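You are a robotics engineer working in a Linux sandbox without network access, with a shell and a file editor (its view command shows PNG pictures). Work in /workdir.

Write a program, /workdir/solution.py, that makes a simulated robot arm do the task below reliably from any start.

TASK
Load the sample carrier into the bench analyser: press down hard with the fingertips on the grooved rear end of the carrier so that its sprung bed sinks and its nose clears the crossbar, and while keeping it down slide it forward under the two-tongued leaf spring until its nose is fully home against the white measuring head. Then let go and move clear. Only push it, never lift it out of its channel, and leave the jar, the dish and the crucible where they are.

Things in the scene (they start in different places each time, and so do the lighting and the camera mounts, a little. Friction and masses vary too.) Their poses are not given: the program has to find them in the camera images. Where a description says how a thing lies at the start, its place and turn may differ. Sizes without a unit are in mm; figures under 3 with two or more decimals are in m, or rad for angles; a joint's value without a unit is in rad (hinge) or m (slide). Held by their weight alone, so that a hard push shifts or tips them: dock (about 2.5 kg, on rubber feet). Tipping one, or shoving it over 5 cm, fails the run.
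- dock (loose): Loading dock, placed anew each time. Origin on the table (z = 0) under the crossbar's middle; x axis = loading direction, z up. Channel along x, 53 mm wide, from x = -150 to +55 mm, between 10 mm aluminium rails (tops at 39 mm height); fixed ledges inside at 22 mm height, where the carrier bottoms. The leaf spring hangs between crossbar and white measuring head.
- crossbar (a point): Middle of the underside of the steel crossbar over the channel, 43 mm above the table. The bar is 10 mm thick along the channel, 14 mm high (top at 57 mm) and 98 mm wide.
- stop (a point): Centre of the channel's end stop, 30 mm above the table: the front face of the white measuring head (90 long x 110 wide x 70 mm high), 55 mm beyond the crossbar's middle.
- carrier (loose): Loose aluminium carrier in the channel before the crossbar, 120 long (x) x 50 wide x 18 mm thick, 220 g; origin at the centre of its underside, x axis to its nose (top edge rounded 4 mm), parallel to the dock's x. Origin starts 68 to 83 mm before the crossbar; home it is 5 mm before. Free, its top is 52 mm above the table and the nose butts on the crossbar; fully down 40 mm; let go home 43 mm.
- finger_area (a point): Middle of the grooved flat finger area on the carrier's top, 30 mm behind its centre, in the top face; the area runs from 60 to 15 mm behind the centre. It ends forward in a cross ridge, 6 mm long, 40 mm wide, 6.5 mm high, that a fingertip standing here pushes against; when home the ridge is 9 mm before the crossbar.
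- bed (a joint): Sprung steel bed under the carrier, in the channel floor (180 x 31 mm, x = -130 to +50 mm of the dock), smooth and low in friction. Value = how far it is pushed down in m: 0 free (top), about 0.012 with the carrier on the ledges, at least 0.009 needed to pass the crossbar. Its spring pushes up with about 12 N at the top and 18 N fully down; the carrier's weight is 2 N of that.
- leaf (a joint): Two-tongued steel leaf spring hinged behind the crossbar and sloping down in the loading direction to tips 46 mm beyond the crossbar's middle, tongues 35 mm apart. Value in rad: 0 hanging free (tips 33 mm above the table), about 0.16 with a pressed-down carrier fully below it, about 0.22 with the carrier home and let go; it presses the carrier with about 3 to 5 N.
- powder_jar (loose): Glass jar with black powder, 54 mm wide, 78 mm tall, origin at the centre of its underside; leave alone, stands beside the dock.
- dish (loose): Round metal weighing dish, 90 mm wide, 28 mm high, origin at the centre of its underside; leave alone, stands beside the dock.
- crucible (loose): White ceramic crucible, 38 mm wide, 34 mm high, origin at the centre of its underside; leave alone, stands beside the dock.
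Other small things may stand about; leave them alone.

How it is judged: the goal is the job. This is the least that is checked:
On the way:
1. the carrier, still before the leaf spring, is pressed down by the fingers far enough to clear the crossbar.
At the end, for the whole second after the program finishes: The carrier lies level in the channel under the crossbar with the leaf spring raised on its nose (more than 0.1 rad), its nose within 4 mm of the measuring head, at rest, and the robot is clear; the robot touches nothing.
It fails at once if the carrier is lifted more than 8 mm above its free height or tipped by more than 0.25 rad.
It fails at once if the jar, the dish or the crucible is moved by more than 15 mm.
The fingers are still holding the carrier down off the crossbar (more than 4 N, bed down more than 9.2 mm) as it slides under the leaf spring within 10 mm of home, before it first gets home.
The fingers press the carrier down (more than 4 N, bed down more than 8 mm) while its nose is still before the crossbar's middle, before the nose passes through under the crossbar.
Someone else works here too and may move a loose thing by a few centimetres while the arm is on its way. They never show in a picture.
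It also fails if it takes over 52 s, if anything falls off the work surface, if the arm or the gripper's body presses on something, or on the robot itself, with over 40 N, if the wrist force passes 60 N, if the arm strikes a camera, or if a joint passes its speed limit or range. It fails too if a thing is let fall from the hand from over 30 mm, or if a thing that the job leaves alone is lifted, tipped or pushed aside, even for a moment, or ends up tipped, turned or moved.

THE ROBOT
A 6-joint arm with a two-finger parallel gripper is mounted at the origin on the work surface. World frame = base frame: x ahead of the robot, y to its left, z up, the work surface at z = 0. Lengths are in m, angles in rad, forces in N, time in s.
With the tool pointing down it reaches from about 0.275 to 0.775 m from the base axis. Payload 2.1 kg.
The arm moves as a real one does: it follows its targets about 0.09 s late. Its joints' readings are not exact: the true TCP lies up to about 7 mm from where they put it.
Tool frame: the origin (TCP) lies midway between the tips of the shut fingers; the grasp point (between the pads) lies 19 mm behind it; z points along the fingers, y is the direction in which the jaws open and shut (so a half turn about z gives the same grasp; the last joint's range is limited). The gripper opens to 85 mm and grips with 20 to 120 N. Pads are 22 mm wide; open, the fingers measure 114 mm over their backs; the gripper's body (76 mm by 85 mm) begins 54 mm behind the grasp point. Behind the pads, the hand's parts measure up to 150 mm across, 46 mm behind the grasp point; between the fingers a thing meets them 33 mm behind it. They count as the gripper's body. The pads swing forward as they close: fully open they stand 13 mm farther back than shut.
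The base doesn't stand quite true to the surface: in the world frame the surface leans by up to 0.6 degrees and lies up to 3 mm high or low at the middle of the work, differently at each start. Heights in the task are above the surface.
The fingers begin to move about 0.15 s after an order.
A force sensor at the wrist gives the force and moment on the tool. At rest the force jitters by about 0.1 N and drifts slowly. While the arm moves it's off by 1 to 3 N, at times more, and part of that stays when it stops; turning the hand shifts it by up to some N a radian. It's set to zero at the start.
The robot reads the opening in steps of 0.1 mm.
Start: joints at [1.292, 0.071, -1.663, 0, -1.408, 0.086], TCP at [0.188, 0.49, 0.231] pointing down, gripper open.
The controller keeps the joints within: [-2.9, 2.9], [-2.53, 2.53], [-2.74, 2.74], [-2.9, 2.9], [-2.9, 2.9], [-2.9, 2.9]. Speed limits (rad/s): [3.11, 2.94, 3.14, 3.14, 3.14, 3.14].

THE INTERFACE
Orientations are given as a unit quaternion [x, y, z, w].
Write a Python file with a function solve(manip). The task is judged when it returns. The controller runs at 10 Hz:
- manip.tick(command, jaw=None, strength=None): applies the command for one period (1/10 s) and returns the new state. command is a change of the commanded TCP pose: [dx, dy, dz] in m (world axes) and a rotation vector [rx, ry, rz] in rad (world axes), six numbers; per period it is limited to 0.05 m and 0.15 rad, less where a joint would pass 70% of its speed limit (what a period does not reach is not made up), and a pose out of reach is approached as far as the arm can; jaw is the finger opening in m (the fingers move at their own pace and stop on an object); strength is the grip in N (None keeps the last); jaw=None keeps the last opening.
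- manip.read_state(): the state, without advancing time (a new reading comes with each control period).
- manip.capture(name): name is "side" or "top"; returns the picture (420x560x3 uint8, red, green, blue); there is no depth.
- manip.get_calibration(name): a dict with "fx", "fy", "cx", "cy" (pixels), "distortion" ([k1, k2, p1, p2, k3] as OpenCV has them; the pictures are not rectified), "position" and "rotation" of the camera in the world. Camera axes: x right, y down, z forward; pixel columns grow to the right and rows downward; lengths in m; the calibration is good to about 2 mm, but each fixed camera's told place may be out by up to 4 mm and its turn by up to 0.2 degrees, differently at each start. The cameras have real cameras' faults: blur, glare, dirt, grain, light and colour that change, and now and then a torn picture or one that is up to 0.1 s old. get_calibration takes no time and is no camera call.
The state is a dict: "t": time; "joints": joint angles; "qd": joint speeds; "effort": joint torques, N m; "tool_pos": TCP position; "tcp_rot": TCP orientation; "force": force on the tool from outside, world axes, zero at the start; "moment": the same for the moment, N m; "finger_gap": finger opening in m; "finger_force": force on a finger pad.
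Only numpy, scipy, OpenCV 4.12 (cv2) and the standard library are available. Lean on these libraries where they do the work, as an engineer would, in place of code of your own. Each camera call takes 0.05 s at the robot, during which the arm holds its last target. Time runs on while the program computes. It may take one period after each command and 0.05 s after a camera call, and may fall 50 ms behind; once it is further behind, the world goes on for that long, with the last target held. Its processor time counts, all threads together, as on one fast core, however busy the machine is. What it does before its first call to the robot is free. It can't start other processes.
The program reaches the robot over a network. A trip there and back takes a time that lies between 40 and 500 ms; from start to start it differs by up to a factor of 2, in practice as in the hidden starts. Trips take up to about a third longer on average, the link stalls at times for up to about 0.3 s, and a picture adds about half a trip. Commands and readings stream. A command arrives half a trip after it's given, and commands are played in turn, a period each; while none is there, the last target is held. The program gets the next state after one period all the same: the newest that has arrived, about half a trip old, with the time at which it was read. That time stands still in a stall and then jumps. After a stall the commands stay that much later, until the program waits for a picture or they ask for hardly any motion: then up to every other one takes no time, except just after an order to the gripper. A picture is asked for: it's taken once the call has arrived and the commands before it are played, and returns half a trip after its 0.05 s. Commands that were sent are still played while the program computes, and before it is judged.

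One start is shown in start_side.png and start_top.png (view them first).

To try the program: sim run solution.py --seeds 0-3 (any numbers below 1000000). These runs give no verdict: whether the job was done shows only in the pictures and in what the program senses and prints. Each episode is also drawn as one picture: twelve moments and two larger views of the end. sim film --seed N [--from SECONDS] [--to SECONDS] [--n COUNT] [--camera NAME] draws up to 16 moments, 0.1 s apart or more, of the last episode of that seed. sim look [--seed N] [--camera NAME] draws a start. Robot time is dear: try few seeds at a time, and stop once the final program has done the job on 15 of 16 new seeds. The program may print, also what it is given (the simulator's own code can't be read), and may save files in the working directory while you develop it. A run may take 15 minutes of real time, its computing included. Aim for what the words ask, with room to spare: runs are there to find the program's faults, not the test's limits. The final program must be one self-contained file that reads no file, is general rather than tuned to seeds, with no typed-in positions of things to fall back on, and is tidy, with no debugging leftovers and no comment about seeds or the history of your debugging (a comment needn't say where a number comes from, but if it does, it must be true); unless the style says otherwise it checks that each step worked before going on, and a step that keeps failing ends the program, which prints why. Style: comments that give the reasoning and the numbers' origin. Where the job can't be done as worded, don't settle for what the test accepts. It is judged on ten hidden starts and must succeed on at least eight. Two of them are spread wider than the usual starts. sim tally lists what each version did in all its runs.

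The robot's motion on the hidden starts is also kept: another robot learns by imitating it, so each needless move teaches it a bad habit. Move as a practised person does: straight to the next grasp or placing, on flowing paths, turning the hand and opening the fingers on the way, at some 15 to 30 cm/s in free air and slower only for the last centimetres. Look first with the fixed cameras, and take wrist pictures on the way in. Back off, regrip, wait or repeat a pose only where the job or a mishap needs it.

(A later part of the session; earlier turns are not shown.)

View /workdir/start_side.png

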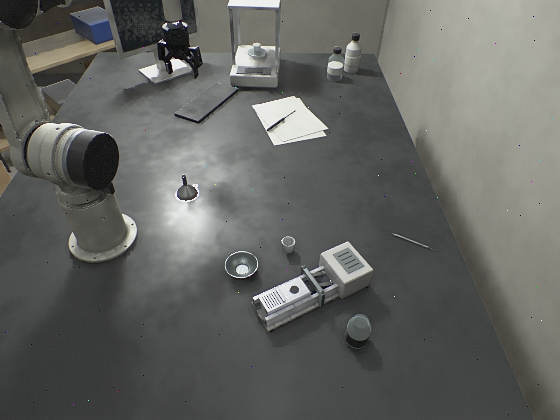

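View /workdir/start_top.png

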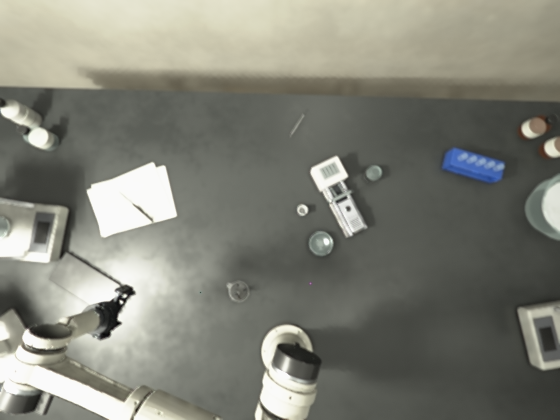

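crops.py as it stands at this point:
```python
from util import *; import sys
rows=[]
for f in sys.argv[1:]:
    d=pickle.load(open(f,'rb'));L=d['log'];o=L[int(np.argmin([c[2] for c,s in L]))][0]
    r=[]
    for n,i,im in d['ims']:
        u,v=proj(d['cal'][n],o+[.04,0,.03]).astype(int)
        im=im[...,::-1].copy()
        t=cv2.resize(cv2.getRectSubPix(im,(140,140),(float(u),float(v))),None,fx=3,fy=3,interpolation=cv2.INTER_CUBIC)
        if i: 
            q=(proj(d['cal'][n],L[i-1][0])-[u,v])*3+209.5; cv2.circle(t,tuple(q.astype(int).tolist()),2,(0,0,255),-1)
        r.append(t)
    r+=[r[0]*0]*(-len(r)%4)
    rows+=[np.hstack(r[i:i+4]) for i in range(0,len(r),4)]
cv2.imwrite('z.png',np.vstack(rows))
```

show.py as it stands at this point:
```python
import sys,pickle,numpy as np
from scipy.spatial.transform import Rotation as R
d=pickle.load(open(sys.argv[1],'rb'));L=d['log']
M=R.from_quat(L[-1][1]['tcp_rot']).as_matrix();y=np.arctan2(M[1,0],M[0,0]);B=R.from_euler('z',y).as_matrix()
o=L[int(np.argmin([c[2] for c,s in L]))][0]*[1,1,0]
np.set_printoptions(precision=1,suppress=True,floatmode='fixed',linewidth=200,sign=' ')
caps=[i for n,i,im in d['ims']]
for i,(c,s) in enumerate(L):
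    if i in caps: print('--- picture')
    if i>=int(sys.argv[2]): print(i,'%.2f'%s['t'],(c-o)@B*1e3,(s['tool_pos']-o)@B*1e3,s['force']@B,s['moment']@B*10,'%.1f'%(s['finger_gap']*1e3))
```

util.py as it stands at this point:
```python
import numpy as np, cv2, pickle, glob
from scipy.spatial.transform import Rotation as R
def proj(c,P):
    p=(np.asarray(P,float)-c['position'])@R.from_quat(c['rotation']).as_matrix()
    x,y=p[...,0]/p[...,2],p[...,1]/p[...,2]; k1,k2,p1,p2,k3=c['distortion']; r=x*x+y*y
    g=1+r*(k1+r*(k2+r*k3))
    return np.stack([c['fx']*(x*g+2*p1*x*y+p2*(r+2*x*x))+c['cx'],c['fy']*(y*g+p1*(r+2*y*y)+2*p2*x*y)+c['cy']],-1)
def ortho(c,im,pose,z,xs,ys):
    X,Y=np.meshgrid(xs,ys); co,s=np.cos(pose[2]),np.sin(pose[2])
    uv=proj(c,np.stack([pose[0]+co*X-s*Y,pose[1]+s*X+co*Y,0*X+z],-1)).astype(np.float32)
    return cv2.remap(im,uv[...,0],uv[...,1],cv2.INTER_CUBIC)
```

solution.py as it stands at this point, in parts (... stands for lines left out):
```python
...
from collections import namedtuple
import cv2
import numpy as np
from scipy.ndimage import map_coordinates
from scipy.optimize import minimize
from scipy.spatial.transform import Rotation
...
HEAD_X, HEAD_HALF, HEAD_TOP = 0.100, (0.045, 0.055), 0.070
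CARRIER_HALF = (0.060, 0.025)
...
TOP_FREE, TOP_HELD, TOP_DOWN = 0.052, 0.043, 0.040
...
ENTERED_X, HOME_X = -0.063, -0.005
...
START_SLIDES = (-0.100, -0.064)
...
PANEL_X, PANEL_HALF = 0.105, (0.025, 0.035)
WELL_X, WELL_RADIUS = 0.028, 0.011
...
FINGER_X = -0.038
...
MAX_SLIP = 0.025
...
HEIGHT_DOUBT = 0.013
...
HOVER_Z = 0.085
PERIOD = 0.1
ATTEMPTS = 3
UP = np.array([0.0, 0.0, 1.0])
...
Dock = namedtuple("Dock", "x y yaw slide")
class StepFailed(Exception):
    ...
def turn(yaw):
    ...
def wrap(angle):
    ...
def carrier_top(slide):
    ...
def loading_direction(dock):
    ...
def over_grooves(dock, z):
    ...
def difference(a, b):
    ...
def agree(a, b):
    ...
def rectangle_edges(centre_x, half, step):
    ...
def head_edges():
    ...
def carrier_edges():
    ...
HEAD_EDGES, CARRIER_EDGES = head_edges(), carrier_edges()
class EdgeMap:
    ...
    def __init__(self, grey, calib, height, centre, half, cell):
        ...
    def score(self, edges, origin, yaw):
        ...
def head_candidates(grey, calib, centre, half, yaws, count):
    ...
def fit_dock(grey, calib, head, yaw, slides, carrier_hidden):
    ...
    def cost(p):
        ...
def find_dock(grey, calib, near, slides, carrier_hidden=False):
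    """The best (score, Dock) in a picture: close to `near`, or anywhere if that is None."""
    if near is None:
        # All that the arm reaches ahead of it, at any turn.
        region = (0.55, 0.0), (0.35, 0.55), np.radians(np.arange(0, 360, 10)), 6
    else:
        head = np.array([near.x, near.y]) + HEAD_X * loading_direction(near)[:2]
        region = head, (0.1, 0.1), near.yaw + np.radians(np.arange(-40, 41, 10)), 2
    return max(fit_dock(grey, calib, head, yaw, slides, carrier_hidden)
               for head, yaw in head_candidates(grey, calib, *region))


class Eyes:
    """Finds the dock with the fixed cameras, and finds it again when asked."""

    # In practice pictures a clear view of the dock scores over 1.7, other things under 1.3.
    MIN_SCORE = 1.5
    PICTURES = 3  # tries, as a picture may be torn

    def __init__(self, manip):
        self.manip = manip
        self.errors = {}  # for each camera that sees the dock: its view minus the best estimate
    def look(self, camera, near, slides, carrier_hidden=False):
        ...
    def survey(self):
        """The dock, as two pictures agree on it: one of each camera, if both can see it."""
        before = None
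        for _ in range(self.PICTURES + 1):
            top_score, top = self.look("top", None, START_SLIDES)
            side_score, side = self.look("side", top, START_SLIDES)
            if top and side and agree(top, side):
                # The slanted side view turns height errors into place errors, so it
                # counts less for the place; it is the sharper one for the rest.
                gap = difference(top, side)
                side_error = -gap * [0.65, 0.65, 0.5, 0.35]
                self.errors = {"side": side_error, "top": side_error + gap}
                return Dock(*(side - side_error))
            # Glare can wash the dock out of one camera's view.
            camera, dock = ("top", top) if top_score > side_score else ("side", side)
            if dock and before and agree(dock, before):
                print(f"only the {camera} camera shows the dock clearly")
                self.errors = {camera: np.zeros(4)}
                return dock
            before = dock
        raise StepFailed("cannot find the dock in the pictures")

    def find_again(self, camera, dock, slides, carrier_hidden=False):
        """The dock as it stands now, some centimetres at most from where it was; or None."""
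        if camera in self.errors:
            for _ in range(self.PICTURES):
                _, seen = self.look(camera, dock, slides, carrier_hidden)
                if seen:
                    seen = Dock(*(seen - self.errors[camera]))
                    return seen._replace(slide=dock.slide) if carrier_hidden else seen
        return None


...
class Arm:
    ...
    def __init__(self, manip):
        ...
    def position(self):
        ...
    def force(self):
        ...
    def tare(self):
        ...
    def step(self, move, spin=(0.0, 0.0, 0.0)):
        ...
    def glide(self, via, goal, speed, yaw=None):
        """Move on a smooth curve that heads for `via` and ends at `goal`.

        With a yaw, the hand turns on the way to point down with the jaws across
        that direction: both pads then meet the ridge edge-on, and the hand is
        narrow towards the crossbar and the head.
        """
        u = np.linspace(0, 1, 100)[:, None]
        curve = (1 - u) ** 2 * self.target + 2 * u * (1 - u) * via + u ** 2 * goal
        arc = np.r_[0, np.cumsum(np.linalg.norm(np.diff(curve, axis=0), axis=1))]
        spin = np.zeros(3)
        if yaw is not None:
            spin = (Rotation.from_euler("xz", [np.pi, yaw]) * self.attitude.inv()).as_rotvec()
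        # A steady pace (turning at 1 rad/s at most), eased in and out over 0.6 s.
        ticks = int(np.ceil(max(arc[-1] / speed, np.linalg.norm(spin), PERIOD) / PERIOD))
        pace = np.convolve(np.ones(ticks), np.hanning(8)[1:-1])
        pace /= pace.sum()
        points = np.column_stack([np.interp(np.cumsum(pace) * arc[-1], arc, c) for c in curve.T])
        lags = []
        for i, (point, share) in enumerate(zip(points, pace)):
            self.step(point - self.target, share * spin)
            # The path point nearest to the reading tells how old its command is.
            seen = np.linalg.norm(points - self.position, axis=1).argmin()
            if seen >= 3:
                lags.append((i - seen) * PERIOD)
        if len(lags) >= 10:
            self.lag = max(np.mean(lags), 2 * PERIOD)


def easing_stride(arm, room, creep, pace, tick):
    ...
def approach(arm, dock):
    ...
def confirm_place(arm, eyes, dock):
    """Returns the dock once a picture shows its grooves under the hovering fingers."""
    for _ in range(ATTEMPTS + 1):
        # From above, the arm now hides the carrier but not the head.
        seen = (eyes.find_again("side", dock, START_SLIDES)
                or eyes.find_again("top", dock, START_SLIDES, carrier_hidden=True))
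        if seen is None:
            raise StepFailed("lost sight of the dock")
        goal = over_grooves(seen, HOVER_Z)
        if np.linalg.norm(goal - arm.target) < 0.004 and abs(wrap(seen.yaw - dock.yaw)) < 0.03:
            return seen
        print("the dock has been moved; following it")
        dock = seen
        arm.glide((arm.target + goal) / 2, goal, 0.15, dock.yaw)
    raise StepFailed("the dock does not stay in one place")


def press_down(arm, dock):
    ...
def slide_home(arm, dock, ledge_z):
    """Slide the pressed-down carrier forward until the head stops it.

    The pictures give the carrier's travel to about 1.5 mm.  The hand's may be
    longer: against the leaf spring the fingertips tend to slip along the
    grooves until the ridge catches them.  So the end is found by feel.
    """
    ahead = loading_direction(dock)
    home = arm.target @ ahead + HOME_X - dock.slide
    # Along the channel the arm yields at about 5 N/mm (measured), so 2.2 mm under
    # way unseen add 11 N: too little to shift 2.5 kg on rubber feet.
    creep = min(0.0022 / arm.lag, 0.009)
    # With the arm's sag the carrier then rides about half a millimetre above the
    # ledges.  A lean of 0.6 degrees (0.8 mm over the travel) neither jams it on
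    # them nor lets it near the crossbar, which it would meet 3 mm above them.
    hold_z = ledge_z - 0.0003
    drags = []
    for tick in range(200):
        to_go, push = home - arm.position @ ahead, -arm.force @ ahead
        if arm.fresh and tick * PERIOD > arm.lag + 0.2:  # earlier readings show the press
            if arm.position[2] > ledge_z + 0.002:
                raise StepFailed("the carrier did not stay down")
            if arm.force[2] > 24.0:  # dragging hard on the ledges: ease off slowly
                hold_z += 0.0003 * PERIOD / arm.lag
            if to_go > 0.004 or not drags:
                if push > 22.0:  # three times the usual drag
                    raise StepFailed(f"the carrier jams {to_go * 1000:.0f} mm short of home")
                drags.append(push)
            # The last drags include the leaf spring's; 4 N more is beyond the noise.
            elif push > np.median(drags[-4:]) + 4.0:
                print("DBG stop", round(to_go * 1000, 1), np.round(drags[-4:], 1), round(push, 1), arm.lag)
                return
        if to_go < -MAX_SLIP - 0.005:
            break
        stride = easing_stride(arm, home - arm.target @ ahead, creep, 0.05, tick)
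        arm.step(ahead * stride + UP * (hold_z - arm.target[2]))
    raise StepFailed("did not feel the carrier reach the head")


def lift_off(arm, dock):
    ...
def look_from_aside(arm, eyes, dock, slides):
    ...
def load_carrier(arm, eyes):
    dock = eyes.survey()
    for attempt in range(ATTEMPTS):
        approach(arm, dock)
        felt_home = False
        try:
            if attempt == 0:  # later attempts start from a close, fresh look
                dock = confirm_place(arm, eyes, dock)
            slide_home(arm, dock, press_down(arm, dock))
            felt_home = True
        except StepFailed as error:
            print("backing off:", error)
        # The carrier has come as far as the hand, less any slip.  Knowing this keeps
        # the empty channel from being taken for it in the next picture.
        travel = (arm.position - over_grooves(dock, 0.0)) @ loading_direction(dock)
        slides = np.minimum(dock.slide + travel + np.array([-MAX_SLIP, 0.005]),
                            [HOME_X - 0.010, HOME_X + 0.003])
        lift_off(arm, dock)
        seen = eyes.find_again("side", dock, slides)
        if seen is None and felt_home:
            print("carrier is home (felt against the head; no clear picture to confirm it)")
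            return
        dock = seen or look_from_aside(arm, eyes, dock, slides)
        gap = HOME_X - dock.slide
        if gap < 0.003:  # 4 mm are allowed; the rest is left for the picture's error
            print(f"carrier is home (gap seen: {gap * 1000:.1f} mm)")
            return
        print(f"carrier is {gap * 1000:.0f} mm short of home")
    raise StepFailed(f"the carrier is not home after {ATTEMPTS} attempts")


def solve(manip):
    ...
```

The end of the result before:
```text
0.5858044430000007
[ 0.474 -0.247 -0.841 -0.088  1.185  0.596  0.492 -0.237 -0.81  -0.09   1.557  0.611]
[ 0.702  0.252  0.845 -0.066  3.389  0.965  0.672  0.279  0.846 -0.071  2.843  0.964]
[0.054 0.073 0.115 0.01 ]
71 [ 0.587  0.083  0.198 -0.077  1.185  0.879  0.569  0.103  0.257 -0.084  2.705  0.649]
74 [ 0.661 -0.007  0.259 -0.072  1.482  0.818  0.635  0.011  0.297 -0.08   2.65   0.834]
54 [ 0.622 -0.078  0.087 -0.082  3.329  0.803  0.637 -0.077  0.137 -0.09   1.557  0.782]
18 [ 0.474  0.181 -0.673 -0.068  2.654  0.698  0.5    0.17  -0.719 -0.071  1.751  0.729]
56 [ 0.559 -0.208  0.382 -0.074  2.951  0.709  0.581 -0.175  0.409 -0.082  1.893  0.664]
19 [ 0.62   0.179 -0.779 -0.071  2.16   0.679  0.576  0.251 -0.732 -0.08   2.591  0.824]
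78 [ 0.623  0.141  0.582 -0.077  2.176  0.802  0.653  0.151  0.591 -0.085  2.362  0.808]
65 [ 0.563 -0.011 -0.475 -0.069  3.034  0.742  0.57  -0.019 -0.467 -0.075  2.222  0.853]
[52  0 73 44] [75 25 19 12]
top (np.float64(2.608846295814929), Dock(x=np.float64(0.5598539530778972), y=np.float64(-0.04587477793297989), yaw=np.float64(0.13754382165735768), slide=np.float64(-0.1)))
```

```bash
cd /workdir; python - <<'E'
s=open('solution.py').read()
def rep(a,b):
    global s
    assert s.count(a)==1,a
    s=s.replace(a,b)
rep('''    # In practice pictures a clear view of the dock scores over 1.7, other things under 1.3.
    MIN_SCORE = 1.5''','''    # In 160 practice pictures the dock mostly scored 2 to 3.4, and nothing else over 1.
    MIN_SCORE = 1.4''')
rep('felt_home = False','pressed_at, felt_home = None, False')
rep('''            slide_home(arm, dock, press_down(arm, dock))
''','''            ledge_z = press_down(arm, dock)
            pressed_at = arm.position
            slide_home(arm, dock, ledge_z)
''')
rep('''travel = (arm.position - over_grooves(dock, 0.0)) @ loading_direction(dock)''','''travel = 0.0 if pressed_at is None else np.linalg.norm((arm.position - pressed_at)[:2])''')
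open('solution.py','w').write(s)
E
mkdir -p old; mv logs/* old; cat solution.py rec.py > exp.py; sim run exp.py --seeds 71,74,54,18,44; python crops.py logs/*
```

```text
seed 71: ran (15.06 s, 0.52 s of it while the program computed)
  peaks (forces smoothed over 0.04 s; joint_speed as a share of its limit): {'wrist_N': 32.35, 'joint_speed': 0.2}
  printed:
    DBG top [ 0.5549  0.1242  0.2313 -0.0806] 2.7
    DBG side [ 0.555   0.1178  0.2292 -0.0816] 1.42
    DBG side [ 0.5553  0.1169  0.2378 -0.0808] 1.25
    DBG side [ 0.555   0.1178  0.2288 -0.0816] 1.39
    DBG side [ 0.555   0.1178  0.229  -0.0816] 1.38
    DBG top [ 0.555   0.1244  0.2303 -0.1   ] 2.81
    DBG stop -12.9 [6.5 6.7 8.5 7.8] 14.0 0.2157894736842105
    DBG side [ 0.555   0.118   0.2296 -0.0046] 1.17
    DBG side [ 0.555   0.118   0.2289 -0.0047] 1.17
    DBG side [ 0.555   0.1181  0.2292 -0.0047] 1.17
    carrier is home (felt against the head; no clear picture to confirm it)
    log /workdir/logs/19002_14491.pkl
seed 74: ran (14.82 s, 0.35 s of it while the program computed)
  peaks (forces smoothed over 0.04 s; joint_speed as a share of its limit): {'wrist_N': 27.91, 'joint_speed': 0.2}
  printed:
    DBG top [ 0.6376  0.0078  0.2928 -0.0756] 2.69
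    DBG side [ 0.6474  0.0152  0.2841 -0.0761] 1.59
    DBG side [ 0.6479  0.0148  0.2903 -0.0764] 1.63
    DBG stop -9.9 [5.7 7.1 7.  6.5] 11.2 0.3
    DBG side [ 0.6474  0.0163  0.2802 -0.0069] 1.51
    carrier is home (gap seen: 1.8 mm)
    log /workdir/logs/19002_14492.pkl
seed 54: ran (13.45 s, 0.41 s of it while the program computed)
  peaks (forces smoothed over 0.04 s; joint_speed as a share of its limit): {'wrist_N': 25.77, 'joint_speed': 0.22}
  printed:
    DBG top [ 0.6165 -0.0739  0.1205 -0.0869] 1.51
    DBG side [ 0.6081 -0.0727  0.123  -0.0822] 3.35
    DBG side [ 0.6082 -0.0726  0.1218 -0.0824] 3.31
    DBG stop -6.2 [5.9 6.2 5.8 5.6] 10.9 0.20000000000000004
    DBG side [ 0.6087 -0.0732  0.1274 -0.0059] 2.34
    carrier is home (gap seen: 2.6 mm)
    log /workdir/logs/18996_14494.pkl
seed 18: ran (14.93 s, 0.41 s of it while the program computed)
  peaks (forces smoothed over 0.04 s; joint_speed as a share of its limit): {'wrist_N': 27.55, 'joint_speed': 0.23}
  printed:
    DBG top [ 0.4757  0.193  -0.6857 -0.0718] 1.75
    DBG side [ 0.4735  0.2019 -0.7096 -0.0713] 2.81
    DBG side [ 0.4735  0.2018 -0.709  -0.0713] 2.76
    DBG stop -11.2 [6.8 6.4 6.7 7.2] 12.7 0.4052631578947369
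    DBG side [ 0.4737  0.2023 -0.7133 -0.0068] 1.96
    carrier is home (gap seen: 2.0 mm)
    log /workdir/logs/19000_14497.pkl
seed 44: ran (16.84 s, 0.39 s of it while the program computed)
  peaks (forces smoothed over 0.04 s; joint_speed as a share of its limit): {'wrist_N': 26.07, 'joint_speed': 0.24}
  printed:
    DBG top [ 0.583  -0.1733  0.8025 -0.0825] 2.68
    DBG side [ 0.58   -0.1767  0.7952 -0.0812] 2.93
    DBG side [ 0.58   -0.1765  0.7955 -0.0795] 2.38
    DBG stop -15.2 [5.  5.3 5.8 5.9] 9.9 0.3000000000000001
    DBG side [ 0.5804 -0.1767  0.8016 -0.0052] 2.26
    carrier is home (gap seen: 0.6 mm)
    log /workdir/logs/19036_15370.pkl
seed 18 drawn, picture: /workdir/pics/film_13_18.png
seed 44 drawn, picture: /workdir/pics/film_13_44.png
seed 54 drawn, picture: /workdir/pics/film_13_54.png
seed 71 drawn, picture: /workdir/pics/film_13_71.png
seed 74 drawn, picture: /workdir/pics/film_13_74.png
5 run
```

View /workdir/z.png

```bash
cd /workdir; python show.py logs/18996* 28 | tail -85 | cut -c1-100
```

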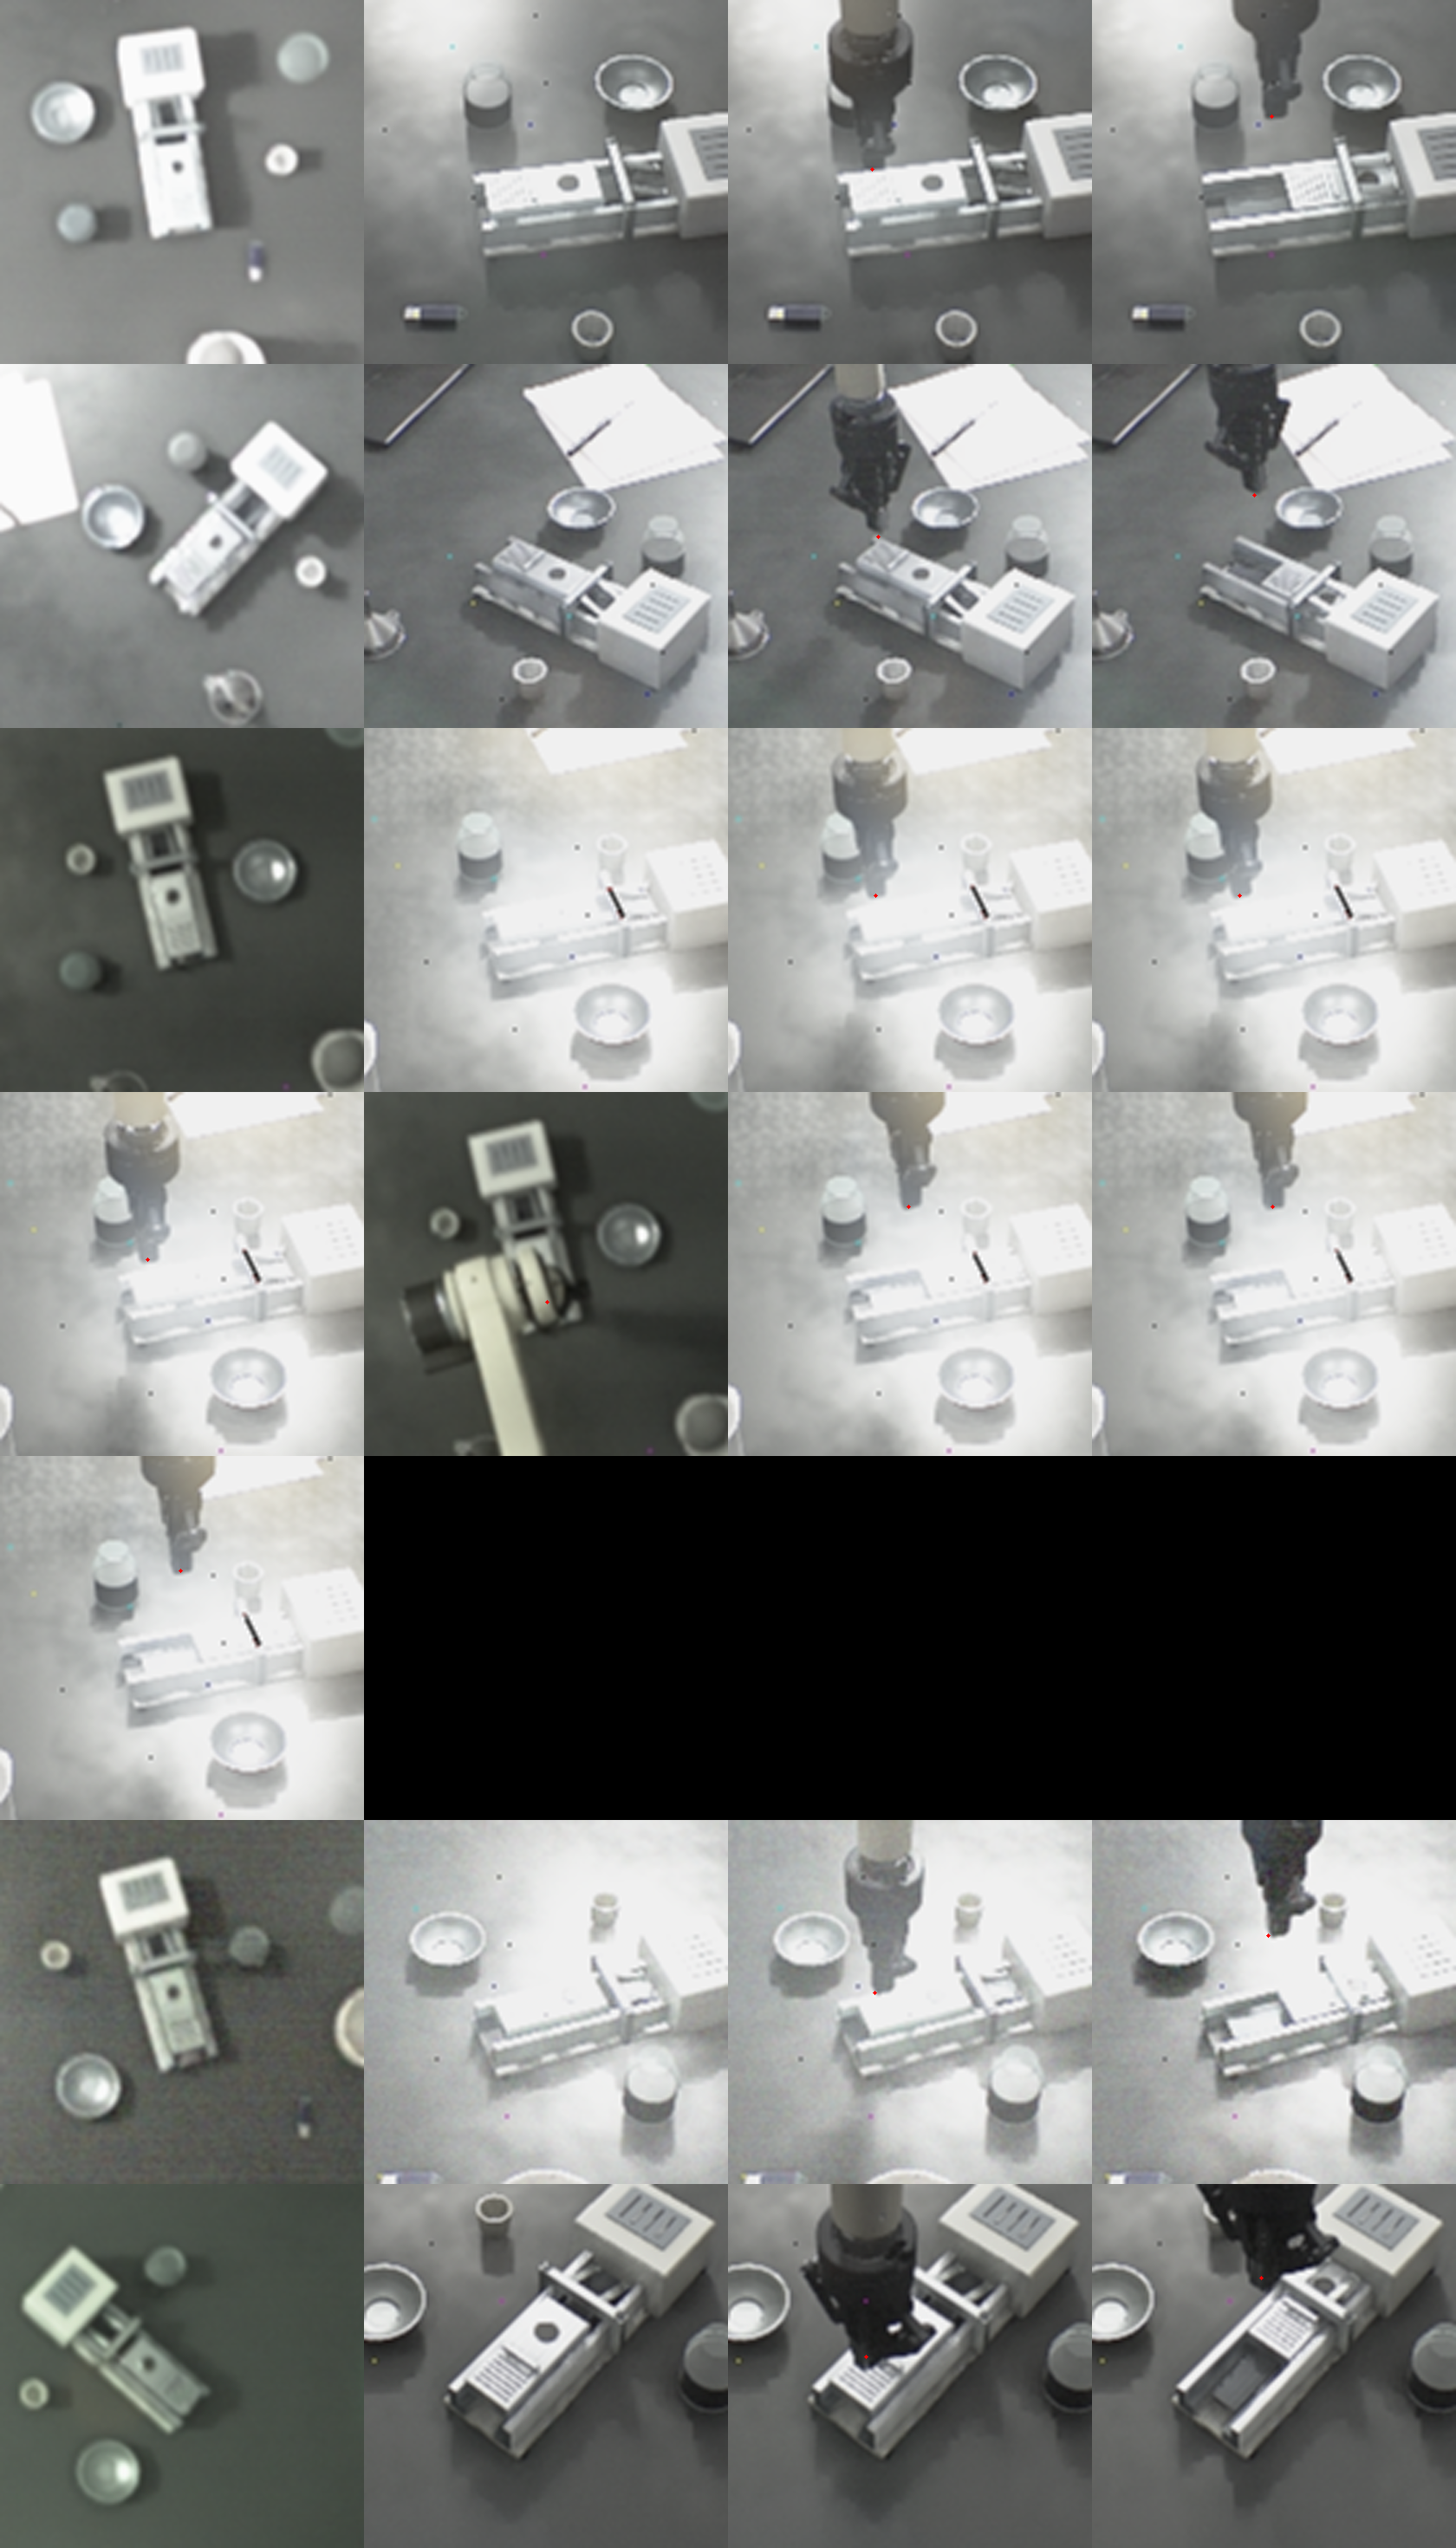

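```text
--- picture
28 3.70 [-0.0  0.0 86.5] [ -4.9   9.5 112.7] [-0.4  0.7 -0.9] [-0.2  0.1 -0.4] 0.0
29 3.80 [  0.0   0.0  85.0] [-2.6  1.6 97.6] [-1.5  0.7 -1.5] [-0.0  0.4 -0.5] 0.0
--- picture
30 4.23 [  0.0   0.0  83.5] [  0.4   0.2  86.4] [-1.0  1.0  0.1] [ 0.4  0.3 -0.3] 0.0
31 4.33 [  0.0   0.0  80.5] [  0.3   0.3  86.0] [-0.9  1.0  0.2] [ 0.3  0.4 -0.4] 0.0
32 4.43 [  0.0   0.0  76.0] [  0.6   0.2  85.1] [-1.2  1.0  0.2] [ 0.3  0.3 -0.4] 0.0
33 4.53 [  0.0   0.0  70.0] [  0.5   0.2  82.5] [-1.0  1.2  0.5] [ 0.4  0.3 -0.4] 0.0
34 4.63 [  0.0   0.0  64.0] [  0.3   0.3  78.3] [-0.9  1.1 -0.4] [ 0.5  0.4 -0.6] 0.0
35 4.73 [  0.0   0.0  59.2] [  0.3   0.3  72.7] [-1.1  1.4  0.4] [ 0.4  0.5 -0.5] 0.0
36 4.83 [  0.0   0.0  56.3] [  0.0   0.3  66.5] [-0.8  1.3  0.4] [ 0.5  0.3 -0.6] 0.0
37 4.93 [  0.0   0.0  54.6] [-0.1  0.4 61.0] [-0.5  1.1  0.0] [ 0.3  0.5 -0.3] 0.0
38 5.03 [  0.0   0.0  52.0] [-0.1  0.4 57.4] [-1.1  1.4 -0.3] [ 0.4  0.3 -0.5] 0.0
39 5.13 [  0.0   0.0  49.0] [  0.1   0.3  55.5] [-0.8  1.3  0.2] [ 0.5  0.4 -0.5] 0.0
40 5.23 [  0.0   0.0  46.4] [  0.4   0.2  53.6] [-0.7  1.1 -0.2] [ 0.3  0.2 -0.5] 0.0
41 5.33 [  0.0   0.0  44.1] [  0.3   0.2  50.8] [-0.9  1.7 -0.0] [ 0.4  0.3 -0.5] 0.0
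42 5.43 [  0.0   0.0  41.5] [  0.1   0.2  47.7] [-0.9  1.5 -0.1] [ 0.5  0.3 -0.7] 0.0
43 5.53 [  0.0   0.0  38.8] [  0.2   0.2  45.8] [-3.3  1.7  9.1] [ 1.1  5.3 -0.4] 0.0
44 5.63 [  0.0   0.0  37.2] [  0.5   0.1  43.8] [-3.6  1.6 10.5] [ 1.2  5.6 -0.3] 0.0
45 5.73 [  0.0   0.0  36.2] [  0.5   0.1  41.2] [-3.8  1.8 11.4] [ 1.5  6.0 -0.4] 0.0
46 5.83 [  0.0   0.0  35.6] [  0.5   0.1  39.1] [-4.0  1.9 12.3] [ 1.9  6.0 -0.3] 0.0
47 5.93 [  0.0   0.0  35.3] [  0.5   0.1  37.9] [-4.1  1.9 12.8] [ 2.2  6.6 -0.3] 0.0
48 6.03 [  0.0   0.0  35.1] [  0.5   0.1  37.2] [-4.4  2.2 13.3] [ 2.4  7.3 -0.3] 0.0
49 6.13 [  0.0   0.0  34.9] [  0.5   0.1  36.8] [-4.0  1.8 13.6] [ 1.8  6.8 -0.2] 0.0
50 6.23 [  0.0   0.0  34.7] [  0.6   0.0  36.6] [-4.1  1.7 13.6] [ 1.4  6.9 -0.3] 0.0
51 6.33 [  0.0   0.0  34.5] [  0.6   0.0  36.5] [-4.1  1.5 13.6] [ 1.5  6.9 -0.4] 0.0
52 6.43 [  0.0   0.0  34.3] [  0.7   0.0  36.3] [-4.2  1.5 13.6] [ 1.5  7.0 -0.2] 0.0
53 6.53 [  0.0   0.0  34.1] [  0.7   0.0  36.1] [-4.0  1.7 13.6] [ 1.5  7.0 -0.3] 0.0
54 6.63 [  0.0   0.0  33.9] [  0.7   0.0  35.9] [-4.2  1.6 13.8] [ 1.5  7.1 -0.2] 0.0
55 6.73 [  0.0   0.0  33.7] [  0.7   0.0  35.7] [-4.0  1.7 13.8] [ 1.5  7.0 -0.3] 0.0
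56 6.83 [  0.0   0.0  33.5] [  0.7   0.0  35.5] [-4.4  1.7 14.1] [ 1.6  7.2 -0.4] 0.0
57 6.93 [  0.0   0.0  33.3] [  0.7   0.0  35.3] [-4.3  1.7 14.4] [ 1.6  7.1 -0.3] 0.0
58 7.03 [  0.0   0.0  33.1] [  0.7   0.0  35.1] [-4.5  1.9 16.4] [ 1.9  7.8 -0.3] 0.0
59 7.13 [  0.0   0.0  32.9] [  0.7   0.0  35.1] [-5.2  2.1 18.5] [ 2.2  8.7 -0.3] 0.0
60 7.23 [  0.0   0.0  32.7] [ 0.8 -0.0 35.1] [-5.6  2.1 21.1] [ 2.4  9.8 -0.2] 0.0
61 7.33 [ 1.2 -0.0 34.8] [ 0.8 -0.0 35.0] [-6.1  2.2 23.5] [ 2.6 10.7 -0.3] 0.0
62 7.43 [ 3.7 -0.0 34.8] [ 0.8 -0.0 35.0] [-6.4  2.2 25.9] [ 2.6 11.4 -0.2] 0.0
63 7.53 [ 7.5 -0.0 34.8] [ 1.2 -0.1 35.3] [-4.4  1.6 14.3] [ 1.3  7.2 -0.3] 0.0
64 7.63 [12.5 -0.0 34.8] [ 2.9 -0.4 36.0] [-4.5  1.6 13.6] [ 1.0  7.3 -0.2] 0.0
65 7.73 [17.5 -0.0 34.8] [ 6.1 -0.6 36.0] [-4.7  0.9 13.6] [ 0.3  7.4 -0.3] 0.0
66 7.83 [22.5 -0.0 34.8] [10.1 -0.6 35.9] [-4.5  1.0 13.8] [ 0.4  7.3 -0.3] 0.0
67 7.93 [27.5 -0.0 34.8] [15.5 -0.6 35.8] [-4.2  1.4 13.5] [ 0.4  7.2 -0.4] 0.0
68 8.03 [32.5 -0.0 34.8] [20.5 -0.6 35.7] [-4.5  1.3 13.7] [ 0.4  7.4 -0.3] 0.0
69 8.13 [37.5 -0.1 34.8] [25.5 -0.6 35.7] [-4.3  0.7 13.6] [ 0.4  7.3 -0.4] 0.0
70 8.22 [42.5 -0.1 34.8] [30.1 -0.6 35.7] [-4.4  0.7 13.2] [ 0.3  7.1 -0.3] 0.0
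71 8.32 [47.5 -0.1 34.8] [35.1 -0.6 35.7] [-4.8  1.3 13.3] [ 0.5  7.2 -0.2] 0.0
72 8.43 [52.5 -0.1 34.8] [40.5 -0.6 35.8] [-4.6  1.0 13.9] [ 0.4  7.2 -0.4] 0.0
73 8.53 [57.5 -0.1 34.8] [45.5 -0.6 35.8] [-5.0  1.4 13.3] [ 1.7  7.5 -0.3] 0.0
74 8.63 [62.5 -0.1 34.8] [50.4 -0.6 35.7] [-4.9  2.1 13.4] [ 2.7  7.7 -0.4] 0.0
75 8.73 [67.5 -0.1 34.8] [55.0 -0.5 35.5] [-6.5  0.7 11.7] [ 0.4 10.6 -0.5] -0.0
76 8.83 [72.1 -0.1 34.8] [59.8 -0.6 35.3] [-6.1  0.8 11.7] [ 0.6 10.5 -0.3] -0.0
77 8.93 [74.9 -0.1 34.8] [64.5 -0.5 35.1] [-6.7  1.4 10.5] [ 1.1 12.1 -0.3] -0.0
78 9.03 [76.6 -0.1 34.8] [69.2 -0.5 35.0] [-7.0  2.2 10.4] [ 2.1 11.9 -0.3] -0.0
79 9.13 [77.6 -0.1 34.8] [72.8 -0.5 34.8] [-6.6  2.4 10.6] [ 2.3 11.4 -0.4] -0.0
80 9.23 [78.5 -0.1 34.8] [74.9 -0.4 34.8] [-6.4  2.3 10.5] [ 2.7 11.5 -0.4] -0.0
81 9.33 [79.4 -0.1 34.8] [76.2 -0.4 34.9] [-6.5  2.4 10.0] [ 3.0 11.3 -0.2] -0.0
82 9.43 [80.3 -0.1 34.8] [77.1 -0.4 35.0] [-6.4  2.5 10.4] [ 3.4 11.4 -0.3] -0.0
83 9.53 [81.2 -0.1 34.8] [78.0 -0.4 35.1] [-6.7  2.8 10.2] [ 3.6 11.4 -0.3] -0.0
84 9.63 [82.1 -0.1 34.8] [78.9 -0.4 35.1] [-6.7  2.7 10.0] [ 3.9 11.6 -0.2] -0.0
85 9.73 [83.0 -0.1 34.8] [79.9 -0.4 35.1] [-6.5  3.1  9.8] [ 4.3 11.0 -0.3] -0.0
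86 9.83 [83.9 -0.1 34.8] [80.8 -0.4 35.1] [-6.4  3.1  9.7] [ 4.4 10.2 -0.3] -0.0
87 9.93 [84.8 -0.1 34.8] [81.8 -0.4 35.1] [-6.0  3.4  9.6] [ 4.8  9.7 -0.3] -0.0
88 10.03 [85.7 -0.1 34.8] [82.7 -0.4 35.1] [-6.0  3.3  9.6] [ 4.8  9.7 -0.2] -0.0
89 10.13 [86.6 -0.1 34.8] [83.6 -0.4 35.1] [-5.7  3.4  9.7] [ 5.0  9.7 -0.4] -0.0
90 10.23 [87.5 -0.1 34.8] [84.5 -0.4 35.1] [-5.9  3.6  9.7] [ 5.3  9.9 -0.4] -0.0
91 10.33 [88.4 -0.1 34.8] [85.3 -0.3 35.1] [-8.4  3.1 10.8] [ 4.4 14.7 -0.4] -0.0
92 10.43 [89.3 -0.1 34.8] [85.3 -0.3 34.9] [-11.7   3.1  11.7] [ 3.9 20.7 -0.3] -0.0
93 10.53 [85.3 -0.1 35.8] [85.4 -0.3 34.6] [-15.4   2.7  12.4] [ 3.1 27.2 -0.2] -0.0
94 10.63 [85.3 -0.1 36.8] [85.8 -0.4 34.4] [-13.0   2.1  12.3] [ 2.5 23.7 -0.2] -0.0
95 10.73 [85.2 -0.1 41.2] [85.7 -0.3 34.7] [-3.2  0.8  8.7] [-0.3  4.9 -0.3] -0.0
96 10.83 [84.8 -0.1 50.8] [85.7 -0.3 36.8] [-3.0  0.1  7.1] [-1.0  4.2 -0.3] -0.0
97 10.93 [83.4 -0.1 65.6] [85.0 -0.2 38.9] [-0.7  1.2 -1.0] [ 0.4  0.1 -0.5] 0.0
98 11.03 [80.0 -0.1 83.5] [ 83.4   0.1  45.2] [-1.0  1.7 -1.1] [ 0.3  0.2 -0.5] 0.0
99 11.13 [ 74.4  -0.1 101.9] [ 83.0   0.2  58.8] [-0.7  1.2 -0.4] [ 0.3  0.2 -0.5] 0.0
100 11.23 [ 66.2  -0.1 119.3] [ 81.2   0.3  76.7] [-0.6  0.3 -0.1] [ 0.4  0.1 -0.4] 0.0
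101 11.32 [ 56.2  -0.1 134.5] [ 78.1   0.2  94.7] [-0.4  1.5  1.0] [ 0.3 -0.0 -0.6] 0.0
102 11.43 [ 46.5  -0.1 145.7] [  70.8    0.2  114.5] [-0.0  1.9  0.1] [ 0.4 -0.0 -0.5] 0.0
103 11.53 [ 39.5  -0.1 152.3] [  61.5    0.2  130.7] [-1.1  1.0  0.8] [ 0.4  0.3 -0.4] 0.0
104 11.63 [ 36.1  -0.1 155.1] [  51.8    0.1  144.0] [-1.1  1.8 -0.5] [ 0.4  0.3 -0.7] 0.0
105 11.73 [ 35.3  -0.1 155.8] [  43.7    0.1  152.9] [-1.3  1.2  0.4] [ 0.3  0.5 -0.4] 0.0
```

```bash
cd /workdir; python - <<'E'
s=open('solution.py').read()
def rep(a,b):
    global s
    assert s.count(a)==1,a
    s=s.replace(a,b)
rep('''so it
                # counts less for the place; it is the sharper one for the rest.''','''so it
                # counts less for the place; being the sharper one, it gives the slide.''')
rep('[0.65, 0.65, 0.5, 0.35]','[0.65, 0.65, 0.5, 0.0]')
rep('''    PICTURES = 3  # tries, as a picture may be torn
''','')
rep('range(self.PICTURES + 1)','range(ATTEMPTS + 1)')
rep('for _ in range(self.PICTURES):','for _ in range(2):  # a picture may be torn')
rep('''        arc = np.r_''','''        # Skirt the zone round the base that the arm cannot reach (275 mm).
        curve[:, :2] *= np.maximum(1.0, 0.29 / np.hypot(*curve.T[:2]))[:, None]
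        arc = np.r_''')
rep('''about 5 N/mm (measured), so 2.2 mm under
    # way unseen add 11 N: too little to shift 2.5 kg on rubber feet.
    creep = min(0.0022 / arm.lag, 0.009)''','''about 5 N/mm (measured), so the 2 mm
    # under way unseen add 10 N: too little to shove 2.5 kg on rubber feet.
    creep = min(0.002 / arm.lag, 0.008)''')
open('solution.py','w').write(s)
E
cat > occ.py <<'E'
from util import *; from solution import *
d=pickle.load(open(glob.glob('logs/19036*')[0],'rb'));a,b=[x[2].astype(np.float32).mean(2) for x in d['ims'][1:3]];c=d['cal']['side']
m=cv2.morphologyEx(((b<35)&(np.abs(a-b)>12)).astype(np.uint8),cv2.MORPH_CLOSE,np.ones((5,5)))
ref=find_dock(a,c,None,START_SLIDES)[1]
for dx,dy in[(0,0),(8,0),(16,0),(24,0),(30,-8),(36,-12)]:
    g=a.copy();g[np.roll(m,(dy,dx),(0,1))>0]=22
    s,k=find_dock(g,c,ref,START_SLIDES);print(dx,round(s,2),(difference(k,ref)*1e3).round(1))
E
python occ.py
cat > f1.py <<'E'

_sv=Eyes.survey
def _bad(self):
    d=_sv(self); return Dock(d.x+.025,d.y-.03,d.yaw+.2,d.slide)
Eyes.survey=_bad
_sl=slide_home; _n=[0]
def slide_home(arm,dock,z):
    _n[0]+=1
    if _n[0]>1: return _sl(arm,dock,z)
    for i in range(15): arm.step(loading_direction(dock)*.003+UP*(z-.0003-arm.target[2]))
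    for i in range(4): arm.step(np.zeros(3))
    raise StepFailed('injected')
E
cat > f2.py <<'E'

_lk=Eyes.look
def _blind(self,cam,*a,**k):
    r=_lk(self,cam,*a,**k); return (0.9,None) if cam=='side' else r
Eyes.look=_blind
E
mv logs/* old; cat solution.py f1.py rec.py > exp.py; sim run exp.py --seeds 5; cat solution.py f1.py f2.py rec.py > exp.py; sim run exp.py --seeds 9
```

```text
0 2.52 [-0.   0.  -1.   0.7]
8 2.09 [ 0.1 -0.1  0.2  1.5]
16 1.95 [ -1.    1.1 -14.3   2.1]
24 2.18 [-0.2  0.2 -2.2  0.8]
30 2.46 [ 0.1  0.  -0.4 -0.5]
36 2.63 [-0.1  0.  -1.3  0.3]
seed 5: ran (25.17 s, 0.41 s of it while the program computed)
  peaks (forces smoothed over 0.04 s; joint_speed as a share of its limit): {'wrist_N': 30.21, 'joint_speed': 0.21}
  printed:
    DBG top [ 0.5197  0.172  -0.3614 -0.0837] 2.73
    DBG side [ 0.5197  0.1741 -0.3685 -0.0845] 2.68
    DBG side [ 0.5194  0.174  -0.367  -0.0841] 2.51
    the dock has been moved; following it
    DBG side [ 0.5195  0.1741 -0.3684 -0.0844] 2.63
    backing off: injected
    DBG side [ 0.5195  0.1738 -0.3659 -0.039 ] 2.0
    carrier is 34 mm short of home
    DBG stop -9.9 [6.2 7.2 7.1 6.8] 13.7 0.30000000000000004
    DBG side [ 0.5197  0.1746 -0.3718 -0.0061] 1.89
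    carrier is home (gap seen: 1.1 mm)
    log /workdir/logs/19180_18578.pkl
seed 5 drawn, picture: /workdir/pics/film_14_5.png
1 run
seed 9: ran (28.32 s, 0.55 s of it while the program computed)
  peaks (forces smoothed over 0.04 s; joint_speed as a share of its limit): {'wrist_N': 30.37, 'joint_speed': 0.25}
  printed:
    DBG top [ 0.5358 -0.1198  0.4711 -0.0732] 2.29
    DBG side [ 0.5277 -0.119   0.4652 -0.0727] 3.04
    DBG top [ 0.536  -0.1198  0.4709 -0.0732] 2.29
    DBG side [ 0.5277 -0.119   0.4644 -0.0728] 3.04
    only the top camera shows the dock clearly
    DBG top [ 0.5362 -0.1194  0.475  -0.1   ] 2.1
    the dock has been moved; following it
    DBG top [ 0.536  -0.1189  0.4672 -0.1   ] 2.08
    backing off: injected
    DBG top [ 0.5369 -0.1199  0.4782 -0.0296] 1.59
    carrier is 25 mm short of home
    DBG stop -6.3 [8.6 7.7 8.2 8.1] 13.5 0.3000000000000001
    carrier is home (felt against the head; no clear picture to confirm it)
    log /workdir/logs/19251_19432.pkl
seed 9 drawn, picture: /workdir/pics/film_15_9.png
1 run
```

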